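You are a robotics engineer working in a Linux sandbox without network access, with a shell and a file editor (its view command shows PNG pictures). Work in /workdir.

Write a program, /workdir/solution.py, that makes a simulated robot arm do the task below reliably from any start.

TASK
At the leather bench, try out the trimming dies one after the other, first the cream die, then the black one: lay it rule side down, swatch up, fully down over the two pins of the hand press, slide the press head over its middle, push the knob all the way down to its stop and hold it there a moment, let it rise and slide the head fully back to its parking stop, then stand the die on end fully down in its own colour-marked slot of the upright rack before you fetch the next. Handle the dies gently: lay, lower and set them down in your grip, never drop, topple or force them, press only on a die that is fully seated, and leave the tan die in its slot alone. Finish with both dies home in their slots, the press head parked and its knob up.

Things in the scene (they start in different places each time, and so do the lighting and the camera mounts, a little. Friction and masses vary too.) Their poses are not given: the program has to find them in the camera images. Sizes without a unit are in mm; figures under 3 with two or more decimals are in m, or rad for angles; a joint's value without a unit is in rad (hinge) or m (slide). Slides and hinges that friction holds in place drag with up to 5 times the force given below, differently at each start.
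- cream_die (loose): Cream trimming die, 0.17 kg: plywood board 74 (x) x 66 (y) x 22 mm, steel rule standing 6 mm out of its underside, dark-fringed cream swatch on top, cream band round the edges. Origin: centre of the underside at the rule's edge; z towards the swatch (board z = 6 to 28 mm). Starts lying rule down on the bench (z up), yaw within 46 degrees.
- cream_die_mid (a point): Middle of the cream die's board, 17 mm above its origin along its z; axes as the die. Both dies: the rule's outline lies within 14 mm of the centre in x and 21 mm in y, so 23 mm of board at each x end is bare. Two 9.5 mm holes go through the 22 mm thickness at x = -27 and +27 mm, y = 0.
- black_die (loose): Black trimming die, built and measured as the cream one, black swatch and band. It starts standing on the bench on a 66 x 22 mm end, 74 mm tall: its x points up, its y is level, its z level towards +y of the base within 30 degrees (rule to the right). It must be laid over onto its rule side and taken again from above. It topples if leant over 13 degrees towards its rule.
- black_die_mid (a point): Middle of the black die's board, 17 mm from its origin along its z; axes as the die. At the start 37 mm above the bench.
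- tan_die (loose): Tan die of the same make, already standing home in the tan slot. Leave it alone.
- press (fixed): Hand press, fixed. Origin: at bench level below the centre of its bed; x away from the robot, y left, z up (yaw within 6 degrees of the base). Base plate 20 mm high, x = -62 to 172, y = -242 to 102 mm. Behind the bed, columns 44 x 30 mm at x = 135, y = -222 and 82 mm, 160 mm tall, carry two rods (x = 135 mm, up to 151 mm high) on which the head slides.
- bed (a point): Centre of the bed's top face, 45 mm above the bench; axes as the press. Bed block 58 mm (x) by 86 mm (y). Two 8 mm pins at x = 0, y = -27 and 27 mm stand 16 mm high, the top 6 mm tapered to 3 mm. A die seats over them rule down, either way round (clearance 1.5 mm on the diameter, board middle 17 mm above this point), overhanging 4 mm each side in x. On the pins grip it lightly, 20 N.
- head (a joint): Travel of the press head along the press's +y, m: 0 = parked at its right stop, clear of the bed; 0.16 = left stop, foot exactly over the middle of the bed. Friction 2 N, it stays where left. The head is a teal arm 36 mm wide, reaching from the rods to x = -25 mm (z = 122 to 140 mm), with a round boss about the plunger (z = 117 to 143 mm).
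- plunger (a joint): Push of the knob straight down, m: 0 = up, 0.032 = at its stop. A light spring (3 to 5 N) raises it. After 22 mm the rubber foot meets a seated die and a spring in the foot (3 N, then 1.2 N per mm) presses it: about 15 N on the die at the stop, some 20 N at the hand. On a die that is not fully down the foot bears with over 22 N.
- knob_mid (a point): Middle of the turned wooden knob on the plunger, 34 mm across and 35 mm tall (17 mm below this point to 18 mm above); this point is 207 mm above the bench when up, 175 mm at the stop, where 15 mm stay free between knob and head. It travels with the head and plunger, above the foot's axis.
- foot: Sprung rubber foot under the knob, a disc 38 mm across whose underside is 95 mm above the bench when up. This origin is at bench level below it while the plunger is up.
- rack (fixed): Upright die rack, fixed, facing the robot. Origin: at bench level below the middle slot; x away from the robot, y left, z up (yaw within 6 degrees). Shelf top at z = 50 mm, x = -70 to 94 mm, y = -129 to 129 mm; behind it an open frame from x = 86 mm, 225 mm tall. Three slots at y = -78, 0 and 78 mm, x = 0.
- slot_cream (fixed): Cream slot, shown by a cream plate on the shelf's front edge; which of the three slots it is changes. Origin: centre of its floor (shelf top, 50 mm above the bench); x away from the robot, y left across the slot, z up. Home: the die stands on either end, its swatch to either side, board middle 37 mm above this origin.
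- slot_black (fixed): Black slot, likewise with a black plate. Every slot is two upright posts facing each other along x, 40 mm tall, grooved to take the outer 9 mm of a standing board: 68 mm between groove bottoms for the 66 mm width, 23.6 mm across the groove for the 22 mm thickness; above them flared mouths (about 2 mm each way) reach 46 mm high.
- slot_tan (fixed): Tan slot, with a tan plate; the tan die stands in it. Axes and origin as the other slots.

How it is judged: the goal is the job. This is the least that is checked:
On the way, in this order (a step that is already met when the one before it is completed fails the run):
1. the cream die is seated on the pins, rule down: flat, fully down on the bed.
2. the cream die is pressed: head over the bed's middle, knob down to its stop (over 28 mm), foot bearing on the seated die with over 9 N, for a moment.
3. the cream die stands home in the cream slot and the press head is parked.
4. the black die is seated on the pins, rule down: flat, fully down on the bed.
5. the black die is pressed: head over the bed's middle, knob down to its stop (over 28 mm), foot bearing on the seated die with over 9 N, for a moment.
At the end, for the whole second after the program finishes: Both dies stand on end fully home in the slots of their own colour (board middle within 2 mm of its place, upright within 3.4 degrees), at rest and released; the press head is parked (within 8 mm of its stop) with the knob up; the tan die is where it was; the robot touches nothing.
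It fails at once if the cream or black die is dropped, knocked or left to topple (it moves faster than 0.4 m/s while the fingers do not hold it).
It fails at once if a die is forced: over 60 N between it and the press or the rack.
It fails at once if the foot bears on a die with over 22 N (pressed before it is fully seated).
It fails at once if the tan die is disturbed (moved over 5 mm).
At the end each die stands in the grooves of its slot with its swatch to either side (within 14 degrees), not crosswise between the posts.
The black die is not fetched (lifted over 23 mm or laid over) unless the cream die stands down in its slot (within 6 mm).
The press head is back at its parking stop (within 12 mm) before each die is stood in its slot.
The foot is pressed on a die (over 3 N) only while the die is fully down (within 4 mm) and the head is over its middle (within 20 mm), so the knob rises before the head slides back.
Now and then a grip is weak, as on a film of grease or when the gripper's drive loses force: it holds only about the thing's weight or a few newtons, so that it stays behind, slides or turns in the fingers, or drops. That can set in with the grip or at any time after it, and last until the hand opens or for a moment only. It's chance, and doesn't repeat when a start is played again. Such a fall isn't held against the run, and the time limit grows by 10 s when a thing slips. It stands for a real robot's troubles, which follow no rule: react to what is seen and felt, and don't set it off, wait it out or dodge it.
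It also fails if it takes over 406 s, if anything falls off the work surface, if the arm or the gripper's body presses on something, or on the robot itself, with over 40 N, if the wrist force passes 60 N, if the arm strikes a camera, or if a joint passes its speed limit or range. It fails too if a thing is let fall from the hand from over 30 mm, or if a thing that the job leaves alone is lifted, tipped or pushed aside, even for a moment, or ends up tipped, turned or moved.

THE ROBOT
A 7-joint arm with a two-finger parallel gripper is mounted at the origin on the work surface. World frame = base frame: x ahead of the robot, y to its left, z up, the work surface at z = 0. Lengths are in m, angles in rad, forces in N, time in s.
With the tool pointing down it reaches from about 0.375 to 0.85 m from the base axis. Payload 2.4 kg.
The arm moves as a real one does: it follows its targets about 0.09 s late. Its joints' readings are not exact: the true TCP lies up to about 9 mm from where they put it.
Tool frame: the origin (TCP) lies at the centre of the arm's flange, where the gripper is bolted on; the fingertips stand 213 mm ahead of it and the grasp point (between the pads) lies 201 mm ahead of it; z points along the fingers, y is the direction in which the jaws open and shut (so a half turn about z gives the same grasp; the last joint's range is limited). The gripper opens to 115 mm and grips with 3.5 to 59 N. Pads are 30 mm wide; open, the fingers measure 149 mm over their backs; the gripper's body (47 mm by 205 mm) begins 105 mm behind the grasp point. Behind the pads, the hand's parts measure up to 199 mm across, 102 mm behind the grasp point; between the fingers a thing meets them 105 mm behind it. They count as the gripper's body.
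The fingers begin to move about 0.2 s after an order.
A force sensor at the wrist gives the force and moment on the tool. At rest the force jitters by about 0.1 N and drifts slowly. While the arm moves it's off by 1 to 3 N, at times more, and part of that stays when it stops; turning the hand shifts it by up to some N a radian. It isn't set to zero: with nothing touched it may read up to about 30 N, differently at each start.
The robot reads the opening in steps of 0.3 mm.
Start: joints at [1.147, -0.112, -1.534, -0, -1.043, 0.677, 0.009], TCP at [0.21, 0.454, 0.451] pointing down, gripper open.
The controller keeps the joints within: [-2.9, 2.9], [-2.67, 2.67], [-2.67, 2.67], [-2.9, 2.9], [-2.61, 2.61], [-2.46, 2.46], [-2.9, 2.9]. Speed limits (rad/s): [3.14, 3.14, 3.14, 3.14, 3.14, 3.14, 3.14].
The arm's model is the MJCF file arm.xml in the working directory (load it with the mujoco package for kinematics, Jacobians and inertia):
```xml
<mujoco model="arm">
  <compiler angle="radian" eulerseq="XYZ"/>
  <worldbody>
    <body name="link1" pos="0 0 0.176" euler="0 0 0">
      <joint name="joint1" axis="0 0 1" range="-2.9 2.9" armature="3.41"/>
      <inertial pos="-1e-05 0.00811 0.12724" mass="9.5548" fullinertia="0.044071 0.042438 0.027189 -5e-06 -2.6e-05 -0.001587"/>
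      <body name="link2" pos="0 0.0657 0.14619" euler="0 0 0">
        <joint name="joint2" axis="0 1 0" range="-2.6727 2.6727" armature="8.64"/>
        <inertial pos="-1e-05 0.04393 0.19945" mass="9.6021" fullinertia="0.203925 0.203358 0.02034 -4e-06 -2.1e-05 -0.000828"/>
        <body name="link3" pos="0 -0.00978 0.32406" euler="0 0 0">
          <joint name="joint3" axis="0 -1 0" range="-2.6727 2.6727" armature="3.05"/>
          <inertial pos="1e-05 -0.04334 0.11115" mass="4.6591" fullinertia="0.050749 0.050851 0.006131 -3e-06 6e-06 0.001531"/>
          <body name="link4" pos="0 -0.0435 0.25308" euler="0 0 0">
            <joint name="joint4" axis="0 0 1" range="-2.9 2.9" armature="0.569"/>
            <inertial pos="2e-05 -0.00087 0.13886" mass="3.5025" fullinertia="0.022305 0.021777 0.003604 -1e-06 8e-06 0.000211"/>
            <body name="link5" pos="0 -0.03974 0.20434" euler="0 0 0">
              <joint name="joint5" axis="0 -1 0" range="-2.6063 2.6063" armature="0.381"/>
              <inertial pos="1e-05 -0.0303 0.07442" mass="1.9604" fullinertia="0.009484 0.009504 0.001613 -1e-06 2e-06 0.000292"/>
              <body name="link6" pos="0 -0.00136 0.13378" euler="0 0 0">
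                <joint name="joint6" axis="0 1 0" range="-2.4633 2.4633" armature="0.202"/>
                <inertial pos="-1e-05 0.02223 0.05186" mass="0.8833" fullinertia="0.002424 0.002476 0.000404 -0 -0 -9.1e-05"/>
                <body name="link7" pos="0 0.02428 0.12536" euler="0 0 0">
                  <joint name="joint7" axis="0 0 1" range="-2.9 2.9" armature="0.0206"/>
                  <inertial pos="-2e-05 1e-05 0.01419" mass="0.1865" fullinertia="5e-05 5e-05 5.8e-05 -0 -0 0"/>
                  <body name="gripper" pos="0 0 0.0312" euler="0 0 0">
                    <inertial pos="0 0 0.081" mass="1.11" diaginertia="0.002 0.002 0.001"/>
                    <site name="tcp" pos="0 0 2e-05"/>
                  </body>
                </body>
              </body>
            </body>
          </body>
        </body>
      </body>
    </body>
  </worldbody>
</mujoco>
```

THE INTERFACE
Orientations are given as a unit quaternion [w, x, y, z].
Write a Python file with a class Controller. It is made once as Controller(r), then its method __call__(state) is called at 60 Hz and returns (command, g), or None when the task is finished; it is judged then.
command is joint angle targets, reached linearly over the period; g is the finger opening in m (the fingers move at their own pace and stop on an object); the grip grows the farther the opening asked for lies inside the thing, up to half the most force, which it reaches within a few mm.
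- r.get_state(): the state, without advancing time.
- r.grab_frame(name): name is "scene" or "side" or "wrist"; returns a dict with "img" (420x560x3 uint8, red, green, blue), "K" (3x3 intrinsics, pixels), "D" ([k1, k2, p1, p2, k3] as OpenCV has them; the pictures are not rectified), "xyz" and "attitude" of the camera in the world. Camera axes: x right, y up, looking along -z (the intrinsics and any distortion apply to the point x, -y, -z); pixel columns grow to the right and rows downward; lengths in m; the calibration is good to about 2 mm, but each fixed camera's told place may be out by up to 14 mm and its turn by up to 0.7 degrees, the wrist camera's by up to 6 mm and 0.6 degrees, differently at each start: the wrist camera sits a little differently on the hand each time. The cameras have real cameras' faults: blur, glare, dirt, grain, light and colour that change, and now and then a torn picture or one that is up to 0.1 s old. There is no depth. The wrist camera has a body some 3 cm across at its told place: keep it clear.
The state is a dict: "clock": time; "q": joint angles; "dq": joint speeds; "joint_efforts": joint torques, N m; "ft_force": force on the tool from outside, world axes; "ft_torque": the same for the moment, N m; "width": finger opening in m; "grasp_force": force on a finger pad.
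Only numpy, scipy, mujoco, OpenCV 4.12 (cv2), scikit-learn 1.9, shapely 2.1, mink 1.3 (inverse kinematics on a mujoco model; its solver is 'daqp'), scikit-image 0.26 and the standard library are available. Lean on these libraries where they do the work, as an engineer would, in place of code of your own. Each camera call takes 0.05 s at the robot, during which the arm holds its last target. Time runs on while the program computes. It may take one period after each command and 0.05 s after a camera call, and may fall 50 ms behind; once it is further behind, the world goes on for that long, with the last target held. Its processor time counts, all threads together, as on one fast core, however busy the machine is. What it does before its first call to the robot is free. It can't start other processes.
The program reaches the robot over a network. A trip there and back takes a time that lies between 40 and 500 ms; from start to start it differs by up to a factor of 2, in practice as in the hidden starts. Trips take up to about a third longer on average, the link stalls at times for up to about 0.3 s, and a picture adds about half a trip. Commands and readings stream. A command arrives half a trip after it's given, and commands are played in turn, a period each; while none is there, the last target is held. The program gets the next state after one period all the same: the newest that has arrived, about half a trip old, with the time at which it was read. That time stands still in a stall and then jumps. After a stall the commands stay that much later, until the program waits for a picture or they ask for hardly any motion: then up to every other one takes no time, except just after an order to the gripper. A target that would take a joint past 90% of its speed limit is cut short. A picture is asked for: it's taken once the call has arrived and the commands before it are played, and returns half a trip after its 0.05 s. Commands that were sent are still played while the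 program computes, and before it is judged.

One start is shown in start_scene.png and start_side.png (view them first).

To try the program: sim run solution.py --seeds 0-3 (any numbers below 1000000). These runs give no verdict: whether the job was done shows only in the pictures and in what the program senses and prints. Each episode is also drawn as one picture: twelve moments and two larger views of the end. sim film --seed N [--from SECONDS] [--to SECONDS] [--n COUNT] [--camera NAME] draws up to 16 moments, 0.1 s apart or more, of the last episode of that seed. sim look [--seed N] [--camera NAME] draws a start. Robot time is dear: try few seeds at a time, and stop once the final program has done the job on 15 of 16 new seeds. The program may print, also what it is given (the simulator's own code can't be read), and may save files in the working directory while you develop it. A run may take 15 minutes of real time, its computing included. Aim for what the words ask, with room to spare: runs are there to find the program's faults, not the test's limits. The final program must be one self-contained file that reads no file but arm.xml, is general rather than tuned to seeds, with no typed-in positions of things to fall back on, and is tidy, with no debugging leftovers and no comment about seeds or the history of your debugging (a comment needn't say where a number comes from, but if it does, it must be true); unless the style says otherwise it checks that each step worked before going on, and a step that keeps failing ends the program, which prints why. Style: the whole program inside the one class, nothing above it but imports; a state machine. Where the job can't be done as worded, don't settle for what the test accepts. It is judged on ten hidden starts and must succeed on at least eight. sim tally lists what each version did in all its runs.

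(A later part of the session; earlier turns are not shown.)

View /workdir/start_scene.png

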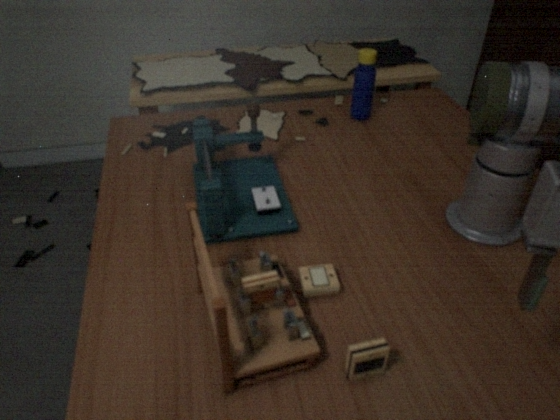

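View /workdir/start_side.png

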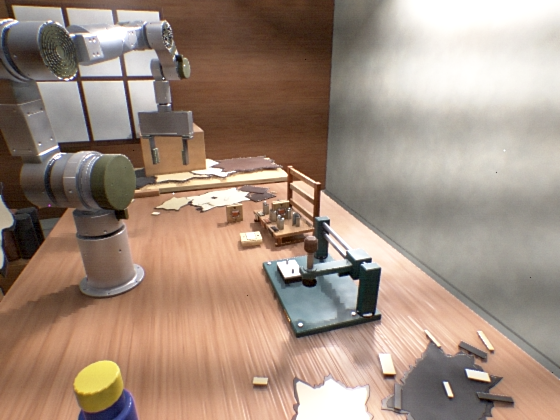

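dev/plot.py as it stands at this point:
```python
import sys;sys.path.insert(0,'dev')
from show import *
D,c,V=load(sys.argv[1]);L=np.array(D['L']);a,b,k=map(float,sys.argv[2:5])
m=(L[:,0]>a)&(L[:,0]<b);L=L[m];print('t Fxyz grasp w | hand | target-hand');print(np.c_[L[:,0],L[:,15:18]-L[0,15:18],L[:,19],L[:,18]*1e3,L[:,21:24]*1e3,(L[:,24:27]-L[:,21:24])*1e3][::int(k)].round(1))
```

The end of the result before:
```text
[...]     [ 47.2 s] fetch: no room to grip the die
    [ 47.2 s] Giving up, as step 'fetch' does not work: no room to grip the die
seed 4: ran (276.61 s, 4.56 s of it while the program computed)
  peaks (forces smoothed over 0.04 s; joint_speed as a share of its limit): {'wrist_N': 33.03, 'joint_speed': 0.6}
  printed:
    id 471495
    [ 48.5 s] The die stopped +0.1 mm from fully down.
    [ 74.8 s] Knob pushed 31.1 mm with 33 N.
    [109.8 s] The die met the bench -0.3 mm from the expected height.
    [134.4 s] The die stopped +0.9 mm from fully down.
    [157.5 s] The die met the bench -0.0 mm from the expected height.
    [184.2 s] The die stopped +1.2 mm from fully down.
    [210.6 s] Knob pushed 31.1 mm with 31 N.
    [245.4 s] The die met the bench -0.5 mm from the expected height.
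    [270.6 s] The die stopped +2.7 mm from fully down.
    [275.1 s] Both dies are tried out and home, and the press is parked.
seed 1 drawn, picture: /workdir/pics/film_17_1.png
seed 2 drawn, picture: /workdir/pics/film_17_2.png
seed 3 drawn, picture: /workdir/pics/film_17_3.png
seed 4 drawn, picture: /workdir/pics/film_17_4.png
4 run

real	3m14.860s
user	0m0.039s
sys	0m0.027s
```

```bash
cd /workdir; python dev/show.py 599340; python dev/show.py 543427 | grep -E 'grip|confirm|adjust'; python dev/show.py 471495 | grep -E 'grip|confirm|adjust';python dev/show.py 473429 | grep -E 'grip|confirm|adjust'; python dev/plot.py 543427 125 137 15; python dev/show.py 543427 'range(18,26)'; cp pics/a.png pics/b.png; python dev/show.py 599340 'range(7,13)' f
```

View /workdir/pics/b.png

View /workdir/pics/a.png

```text
   6.1     adjust {'press': 0.82, 'rack': 0.77, 'cream': 0.8, 'black': 0.75} [-0.2, 0.6, 0.4, 2.2, 3.4, -0.3, 0.5, -3.3, 3.5, -4.6, 3.7, -3.8, -0.9]
  28.8     adjust {'press': 0.87, 'rack': 0.77, 'cream': 0.86, 'black': 0.82} [-0.9, -0.4, 3.5, 3.3, 4.5, -0.7, -0.1, -5.8, 6.6, -3.5, 2.9, 0.4, -1.5]
  29.6     decide cream fetch seat
  29.6 fetch: no room to grip the die
  35.3     decide cream fetch seat
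  35.3 fetch: no room to grip the die
  39.3     decide cream fetch seat
  39.3 fetch: no room to grip the die
  43.3     decide cream fetch seat
  43.3 fetch: no room to grip the die
  47.2     decide cream fetch seat
  47.2 fetch: no room to grip the die
  47.2 Giving up, as step 'fetch' does not work: no room to grip the die
   6.6     adjust {'press': 0.81, 'rack': 0.77, 'cream': 0.82, 'black': 0.69} [0.1, 0.7, -1.2, -0.6, -2.0, -6.1, -0.2, -5.4, 4.8, -2.9, 2.6, -2.8, -3.8]
  30.1     adjust {'press': 0.89, 'rack': 0.79, 'cream': 0.84, 'black': 0.8} [-0.5, -4.2, -1.0, 0.7, -3.7, -6.0, 0.0, -5.4, 6.5, -3.5, 1.5, -1.0, -3.5]
  34.0     confirm v11 0.80 d=[0.  0.2 0.1] turn 0.2
  39.4     grip v12 [0.78, 0.78, 2] d=[-0.   0.1 -0.1] rot [0.1 0.2 0.2] F=9.4 w=66.0 g=65.8
  42.7     grip v13 [0.75, 0.75, 2] d=[ 0.3 -0.4  0.1] rot [-0.1 -0.3 -0.2] F=9.4 w=66.0 g=65.8
  52.4     confirm v14 0.77 d=[ 0.2  0.7 -0. ] turn 0.2
  94.3     confirm v15 0.70 d=[ 0.1 -0.1  0.2] turn 0.4
  99.5     grip v16 [0.73, 0.73, 2] d=[-0.4 -0.3  0.1] rot [-0.   0.1  0.1] F=9.1 w=66.0 g=65.8
 103.5     grip v17 [0.73, 0.74, 2] d=[ 0.  -0.1  0.4] rot [-0.  -0.1 -0.1] F=9.1 w=66.0 g=65.8
 112.2     confirm v18 0.69 d=[-0.1 -1.1  0.3] turn 0.9
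 114.9     confirm v19 0.67 d=[ 0.4 -0.1  0.3] turn 1.2
 120.2     grip v20 [0.62, 0.63, 2] d=[-0.2  0.  -0.3] rot [ 0.   0.1 -0.2] F=28.1 w=21.8 g=19.0
 125.3     grip v21 [0.61, 0.62, 2] d=[ 0.5 -0.5 -0.1] rot [0.1 0.2 0.2] F=28.1 w=21.8 g=19.0
 134.2     grip v22 [0.52, 0.58, 2] d=[ 0.1  0.2 -2.7] rot [ 0.  -3.4  0.1] F=29.5 w=21.8 g=19.0
 147.2     confirm v23 0.69 d=[-0.8  0.4  0.3] turn 0.6
 149.8     confirm v24 0.60 d=[-0.7 -0.6  0.6] turn 0.6
 155.0     grip v25 [0.69, 0.7, 2] d=[ 0.6  0.1 -0.2] rot [ 0.   0.3 -0.1] F=29.5 w=66.0 g=63.0
 160.1     grip v26 [0.79, 0.8, 2] d=[-0.2 -0.1 -0.4] rot [ 0.1 -0.4 -0. ] F=29.5 w=66.0 g=63.0
 168.7     confirm v27 0.80 d=[-0.2  0.1  0.4] turn 0.2
 178.3     confirm v28 0.75 d=[0.2 0.5 0.8] turn 0.2
 183.6     grip v29 [0.64, 0.64, 2] d=[ 0.5  0.2 -0.5] rot [ 0.   0.6 -0.1] F=9.9 w=66.0 g=65.8
 187.7     grip v30 [0.67, 0.67, 2] d=[-0.3 -0.3 -0.3] rot [-0.  0. -0.] F=9.9 w=66.0 g=65.8
 197.1     confirm v31 0.69 d=[-0.3  0.3  0.2] turn 0.3
 239.3     confirm v32 0.75 d=[0.1 0.1 0.5] turn 0.3
 244.5     grip v33 [0.74, 0.75, 2] d=[-0.6 -0.3 -0.1] rot [-0.   0.2  0. ] F=9.1 w=66.0 g=65.8
 248.6     grip v34 [0.68, 0.68, 2] d=[-0.4  0.1  0.2] rot [-0.1  0.3 -0.1] F=9.1 w=66.0 g=65.8
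 257.6     confirm v35 0.64 d=[-1.1 -1.6  0.3] turn 0.3
 260.4     confirm v36 0.73 d=[0.7 0.8 0.2] turn 0.2
 265.8     grip v37 [0.75, 0.76, 2] d=[-0.3 -0.1 -0.3] rot [ 0.1  0.  -0. ] F=29.5 w=21.8 g=19.0
 271.6     grip v38 [0.71, 0.72, 2] d=[-0.6  0.1 -0.3] rot [ 0.1 -0.3  0. ] F=29.5 w=21.8 g=19.0
 284.9     confirm v39 0.74 d=[-0.5 -0.5  0.1] turn 0.3
   6.8     adjust {'press': 0.87, 'rack': 0.74, 'cream': 0.88, 'black': 0.61} [-0.2, 1.2, -3.2, 3.5, 4.0, 0.6, 0.3, -7.6, 6.0, -1.0, 1.2, -1.1, -0.4]
  30.1     adjust {'press': 0.91, 'rack': 0.75, 'cream': 0.91, 'black': 0.78} [-0.1, 2.3, -3.2, 3.3, 0.7, 1.5, 0.1, -6.6, 5.8, -3.4, 2.5, -0.2, 0.8]
  33.6     confirm v11 0.86 d=[ 0.2  0.1 -0.1] turn 0.1
  39.0     grip v12 [0.83, 0.84, 2] d=[-0.3 -0.1 -0.4] rot [-0.  -0.7  0. ] F=10.8 w=66.0 g=65.8
  42.4     grip v13 [0.84, 0.85, 2] d=[-0.1 -0.4  0.4] rot [-0.1  0.2  0.1] F=10.8 w=66.0 g=65.8
  52.0     confirm v14 0.78 d=[0.  0.1 0.6] turn 0.2
  94.0     confirm v15 0.86 d=[0.2 0.4 0.6] turn 0.4
  99.1     grip v16 [0.84, 0.85, 2] d=[-0.7 -0.   0. ] rot [-0.   0.1  0.2] F=10.2 w=66.0 g=65.8
 103.2     grip v17 [0.73, 0.73, 2] d=[ 0.2 -0.3  0.1] rot [ 0.  -0.2 -0.1] F=10.2 w=66.0 g=65.8
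 112.6     confirm v18 0.69 d=[-0.2 -0.9  0. ] turn 0.1
 115.2     confirm v19 0.64 d=[-0.  0. -0.] turn 0.9
 120.6     grip v20 [0.48, 0.49, 14] d=[-0.5 -0.4 -0.2] rot [-0.1 -0.1 -0. ] F=29.3 w=21.8 g=19.0
 124.6     grip v21 [0.49, 0.52, 14] d=[-0.2  0.1  0. ] rot [-0.  -1.   0.6] F=29.3 w=21.8 g=19.0
 138.3     confirm v22 0.66 d=[-1.6 -0.3  0. ] turn 0.5
 141.3     confirm v23 0.75 d=[-0.3 -0.   0.9] turn 1.6
 147.0     grip v24 [0.77, 0.78, 2] d=[ 0.5 -0.1 -0.3] rot [-0.1  0.1 -0. ] F=29.5 w=65.8 g=63.0
 151.6     grip v25 [0.8, 0.8, 2] d=[0.4 0.5 0.1] rot [0.2 0.2 0.1] F=29.5 w=65.8 g=63.0
 160.0     confirm v26 0.82 d=[-0.3  0.   0. ] turn 0.1
 168.7     confirm v27 0.81 d=[0.1 0.2 0.3] turn 0.2
 173.9     grip v28 [0.73, 0.74, 2] d=[-0.1 -0.3 -0.6] rot [-0.   0.6 -0.1] F=9.8 w=66.0 g=65.8
 178.3     grip v29 [0.72, 0.72, 2] d=[ 0.2  0.1 -0.3] rot [-0.1  0.1 -0.1] F=9.8 w=66.0 g=65.8
 187.8     confirm v30 0.84 d=[-0.4 -0.2  0.4] turn 0.1
 230.0     confirm v31 0.76 d=[0.1 0.  0.6] turn 0.2
 235.2     grip v32 [0.79, 0.8, 2] d=[-0.3 -0.  -0.4] rot [-0.  -0.2  0. ] F=9.6 w=66.0 g=65.8
 239.2     grip v33 [0.65, 0.69, 2] d=[-0.6 -0.1  0.2] rot [0.  0.4 0.1] F=9.6 w=66.0 g=65.8
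 247.9     confirm v34 0.66 d=[-0.7 -2.3  0.7] turn 1.2
 250.6     confirm v35 0.78 d=[ 0.7  1.6 -0.1] turn 0.3
 256.0     grip v36 [0.68, 0.72, 2] d=[-0.7 -0.3  0.4] rot [-0.1 -0.1 -0.2] F=29.5 w=21.8 g=19.0
 261.5     grip v37 [0.65, 0.67, 2] d=[-0.5  0.   0.3] rot [ 0.1  0.3 -0.1] F=29.5 w=21.8 g=19.0
 274.3     confirm v38 0.72 d=[-0.9  0.2  0.1] turn 0.3
   6.5     adjust {'press': 0.81, 'rack': 0.72, 'cream': 0.86, 'black': 0.71} [-0.2, 1.2, -1.1, 5.4, 3.7, -0.1, 0.3, -1.7, 4.5, -2.3, 3.5, -2.4, -0.8]
  30.1     adjust {'press': 0.9, 'rack': 0.72, 'cream': 0.89, 'black': 0.83} [3.7, -2.0, 1.1, 4.5, 2.0, -0.4, 0.5, -4.9, 6.9, -3.1, 1.3, -0.8, 0.1]
  33.1     confirm v11 0.81 d=[ 0.  -0.1 -0. ] turn 0.1
  38.3     grip v12 [0.79, 0.8, 2] d=[-0.2  0.  -0.2] rot [ 0.  -0.1 -0. ] F=9.6 w=66.0 g=65.8
  43.2     grip v13 [0.77, 0.77, 2] d=[ 0.1 -0.3 -0.1] rot [-0.1 -0.2 -0. ] F=9.6 w=66.0 g=65.8
  52.7     confirm v14 0.80 d=[0.3 0.5 0.2] turn 0.9
  94.9     confirm v15 0.84 d=[0.1 0.1 0.6] turn 0.2
 100.0     grip v16 [0.85, 0.85, 2] d=[-0.4 -0.1  0.2] rot [-0.1  0.1  0.1] F=9.6 w=66.0 g=65.8
 104.0     grip v17 [0.76, 0.77, 2] d=[ 0.2  0.5 -0.4] rot [-0.  -0.3 -0. ] F=9.6 w=66.0 g=65.8
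 112.5     confirm v18 0.80 d=[-1.1 -0.7  0.4] turn 0.4
 115.2     confirm v19 0.68 d=[-0.3  0.7  0.1] turn 0.1
 120.8     grip v20 [0.59, 0.55, 2] d=[-0.7 -0.1 -0.2] rot [ 0.   0.  -0.1] F=29.5 w=21.8 g=19.0
 126.3     grip v21 [0.54, 0.55, 2] d=[ 0.5 -0.4  0. ] rot [-0.   0.3  0.3] F=29.5 w=21.8 g=19.0
 139.9     confirm v22 0.65 d=[-1.3  0.6  0.1] turn 0.3
 142.9     confirm v23 0.76 d=[0.3 0.3 0.6] turn 0.5
 148.2     grip v24 [0.65, 0.65, 2] d=[0.5 0.1 0.1] rot [-0.   0.4 -0.1] F=29.5 w=65.8 g=63.0
 153.1     grip v25 [0.7, 0.71, 2] d=[-0.2  0.  -0.8] rot [ 0.1 -0.8  0. ] F=29.5 w=65.8 g=63.0
 162.0     confirm v26 0.76 d=[ 1.5 -0.4 -0. ] turn 0.6
 178.3     confirm v27 0.80 d=[0.1 0.2 0.6] turn 0.1
 183.5     grip v28 [0.69, 0.7, 2] d=[ 0.2  0.1 -0.3] rot [-0.1  0.5 -0.1] F=9.6 w=66.0 g=65.8
 186.6     grip v29 [0.76, 0.76, 2] d=[ 0.2 -0.3 -0.3] rot [-0.  0. -0.] F=9.6 w=66.0 g=65.8
 196.2     confirm v30 0.76 d=[0.4 0.1 0.4] turn 0.2
 238.5     confirm v31 0.75 d=[0.  0.2 0.6] turn 0.4
 243.7     grip v32 [0.8, 0.8, 2] d=[-0.4  0.  -0.2] rot [-0.   0.   0.1] F=9.8 w=66.0 g=65.8
 247.7     grip v33 [0.75, 0.77, 2] d=[-0.6 -0.   0.1] rot [-0.1  0.4  0.1] F=9.8 w=66.0 g=65.8
 256.8     confirm v34 0.81 d=[-0.7 -2.   0.6] turn 0.8
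 259.5     confirm v35 0.77 d=[ 0.2  1.7 -0.1] turn 0.6
 265.1     grip v36 [0.75, 0.77, 2] d=[-0.7 -0.1 -0.2] rot [-0.   0.3  0. ] F=29.5 w=21.8 g=19.0
 268.7     grip v37 [0.71, 0.72, 2] d=[ 0.3  0.1 -0.1] rot [-0.1 -0.6 -0.1] F=29.5 w=21.8 g=19.0
 282.2     confirm v38 0.77 d=[-1.2 -0.3 -0.1] turn 0.5
t Fxyz grasp w | hand | target-hand
[[125.3   0.    0.    0.   28.1  21.8 619.9 206.1 176.    0.1  -0.1   1.2]
 [125.5  -0.8   0.3   0.5  28.1  21.8 619.9 206.1 176.    0.4   0.1  -4.7]
 [125.8  -0.1   0.1   0.5  28.1  21.8 620.6 206.2 174.1  -0.1   0.2  -8. ]
 [126.   -0.5   0.2   0.1  28.1  21.8 619.7 206.  166.8   0.8   0.4  -0.7]
 [126.3  -0.6  -0.1   0.3  28.1  21.8 620.4 206.2 166.2   0.    0.2  -0.3]
 [126.5  -0.2   0.1   0.6  28.1  21.8 620.5 206.2 166.2  -0.    0.2  -1.3]
 [126.8  -0.    0.3   0.3  28.1  21.8 620.6 206.3 165.5  -0.2   0.1  -1.6]
 [127.   -0.2   0.5   0.5  28.1  21.8 620.7 206.3 164.9  -0.3   0.1  -2. ]
 [127.3  -0.4   0.3   0.6  28.1  21.8 620.7 206.3 164.2  -0.3   0.1  -2.3]
 [127.5  -0.4   0.7   0.8  28.1  21.8 620.8 206.6 163.3  -0.4  -0.2  -2.4]
 [127.8  -0.1   0.2   0.8  28.1  21.8 620.4 206.4 161.3   0.1  -0.   -1.4]
 [128.   -0.2   0.1   0.7  28.1  21.8 620.4 206.5 160.1   0.   -0.1  -1.2]
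 [128.1  -0.3   0.    0.6  28.1  21.8 620.5 206.5 159.9  -0.   -0.1  -1.6]
 [128.5  -0.    0.3   0.8  28.1  21.8 620.7 206.5 158.9  -0.2  -0.2  -1.5]
 [128.8  -0.4   0.2   0.6  28.1  21.8 620.2 206.4 157.5   0.2  -0.   -1.1]
 [129.   -0.4   0.2   0.7  28.1  21.8 620.4 206.5 156.7   0.   -0.1  -1.3]
 [129.3  -1.2   0.1   2.9  28.1  21.8 620.4 206.5 156.1   0.1  -0.1  -1.8]
 [129.5  -1.8   0.    3.8  28.1  21.8 620.  206.6 154.9   0.5  -0.2  -2.9]
 [129.8  -2.9  -0.1   8.1  29.5  21.8 620.2 206.6 153.1   0.2  -0.2  -3.9]
 [130.   -5.1  -0.5  15.8  29.5  21.8 620.2 206.7 152.9   0.1  -0.3  -4.1]
 [130.3  -6.4  -0.8  19.7  29.5  21.8 620.2 206.7 152.8  -0.1  -0.3  -3.3]
 [130.5  -6.5  -0.5  19.6  29.5  21.8 620.2 206.7 152.8  -0.5  -0.4  -2.6]
 [130.8  -6.4  -0.7  19.7  29.5  21.8 620.2 206.7 152.8  -0.8  -0.5  -2. ]
 [131.   -6.5  -0.6  20.6  29.5  21.8 620.2 206.7 152.7  -0.9  -0.5  -1.7]
 [131.3  -6.5  -0.6  20.6  29.5  21.8 620.2 206.7 152.7  -0.9  -0.5  -1.6]
 [131.5  -6.6  -0.8  20.9  29.5  21.8 620.2 206.7 152.7  -0.9  -0.5  -1.6]
 [131.8  -6.5  -0.6  21.   29.5  21.8 620.2 206.7 152.7  -0.9  -0.5  -1.6]
 [132.   -6.5  -0.6  20.9  29.5  21.8 620.2 206.7 152.7  -0.9  -0.5  -1.6]
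 [132.3  -6.5  -0.6  20.9  29.5  21.8 620.2 206.7 152.7  -0.9  -0.5  -1.6]
 [132.5  -6.4  -0.5  20.8  29.5  21.8 620.2 206.7 152.7  -0.9  -0.5   1.4]
 [132.8  -6.5  -0.5  20.7  29.5  21.8 620.2 206.7 152.7  -0.9  -0.5   5.1]
 [133.   -4.2  -0.2  14.9  29.5  21.8 620.2 206.6 152.8  -0.9  -0.4   8.1]
 [133.3  -0.2   0.6   2.6  29.5  21.8 620.2 206.6 153.3  -1.   -0.4  17.4]
 [133.5  -0.1   0.2   0.7  29.5  21.8 619.3 206.2 164.7  -0.   -0.    7.9]
 [134.2  -0.2   0.1   0.4  29.5  21.8 619.5 206.3 172.9  -0.2  -0.1  -0.4]
 [134.4  -0.2   0.1   0.6  29.5  21.8 619.2 206.2 172.7   2.3  -0.1  -7.4]
 [134.7  -0.6   0.7   1.4  29.5  21.8 620.  208.4 173.2   2.   -2.3  -9.9]
 [134.9  -0.4   0.2  -0.1  29.5  21.8 620.8 205.5 161.1   1.3   0.5   2.2]
 [135.2  -0.2   0.2   0.1  29.5  21.8 621.7 206.1 161.9   0.4  -0.1   0.8]
 [135.4  -0.2   0.3   1.1  29.5  21.8 622.1 206.3 162.5  -0.   -0.3  -0.7]
 [135.7   0.    0.5   0.7  29.5  21.8 622.5 206.  163.1  -0.4   0.   -2.3]
 [135.9  -0.2   0.4   0.4  29.5  21.8 622.  205.9 161.9   0.1   0.2  -2.1]
 [136.2  -0.4   0.4   0.5  29.5  21.8 622.1 205.9 160.6  -0.    0.1  -1.8]
 [136.4  -0.1   0.2   0.6  29.5  21.8 622.2 205.9 159.6  -0.1   0.1  -1.9]
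 [136.7  -0.2   0.3   0.5  29.5  21.8 622.3 206.  158.9  -0.2   0.1  -2.2]
 [136.9  -0.5   0.6   0.4  29.5  21.8 622.4 206.  158.3  -0.3   0.   -2.6]]
```

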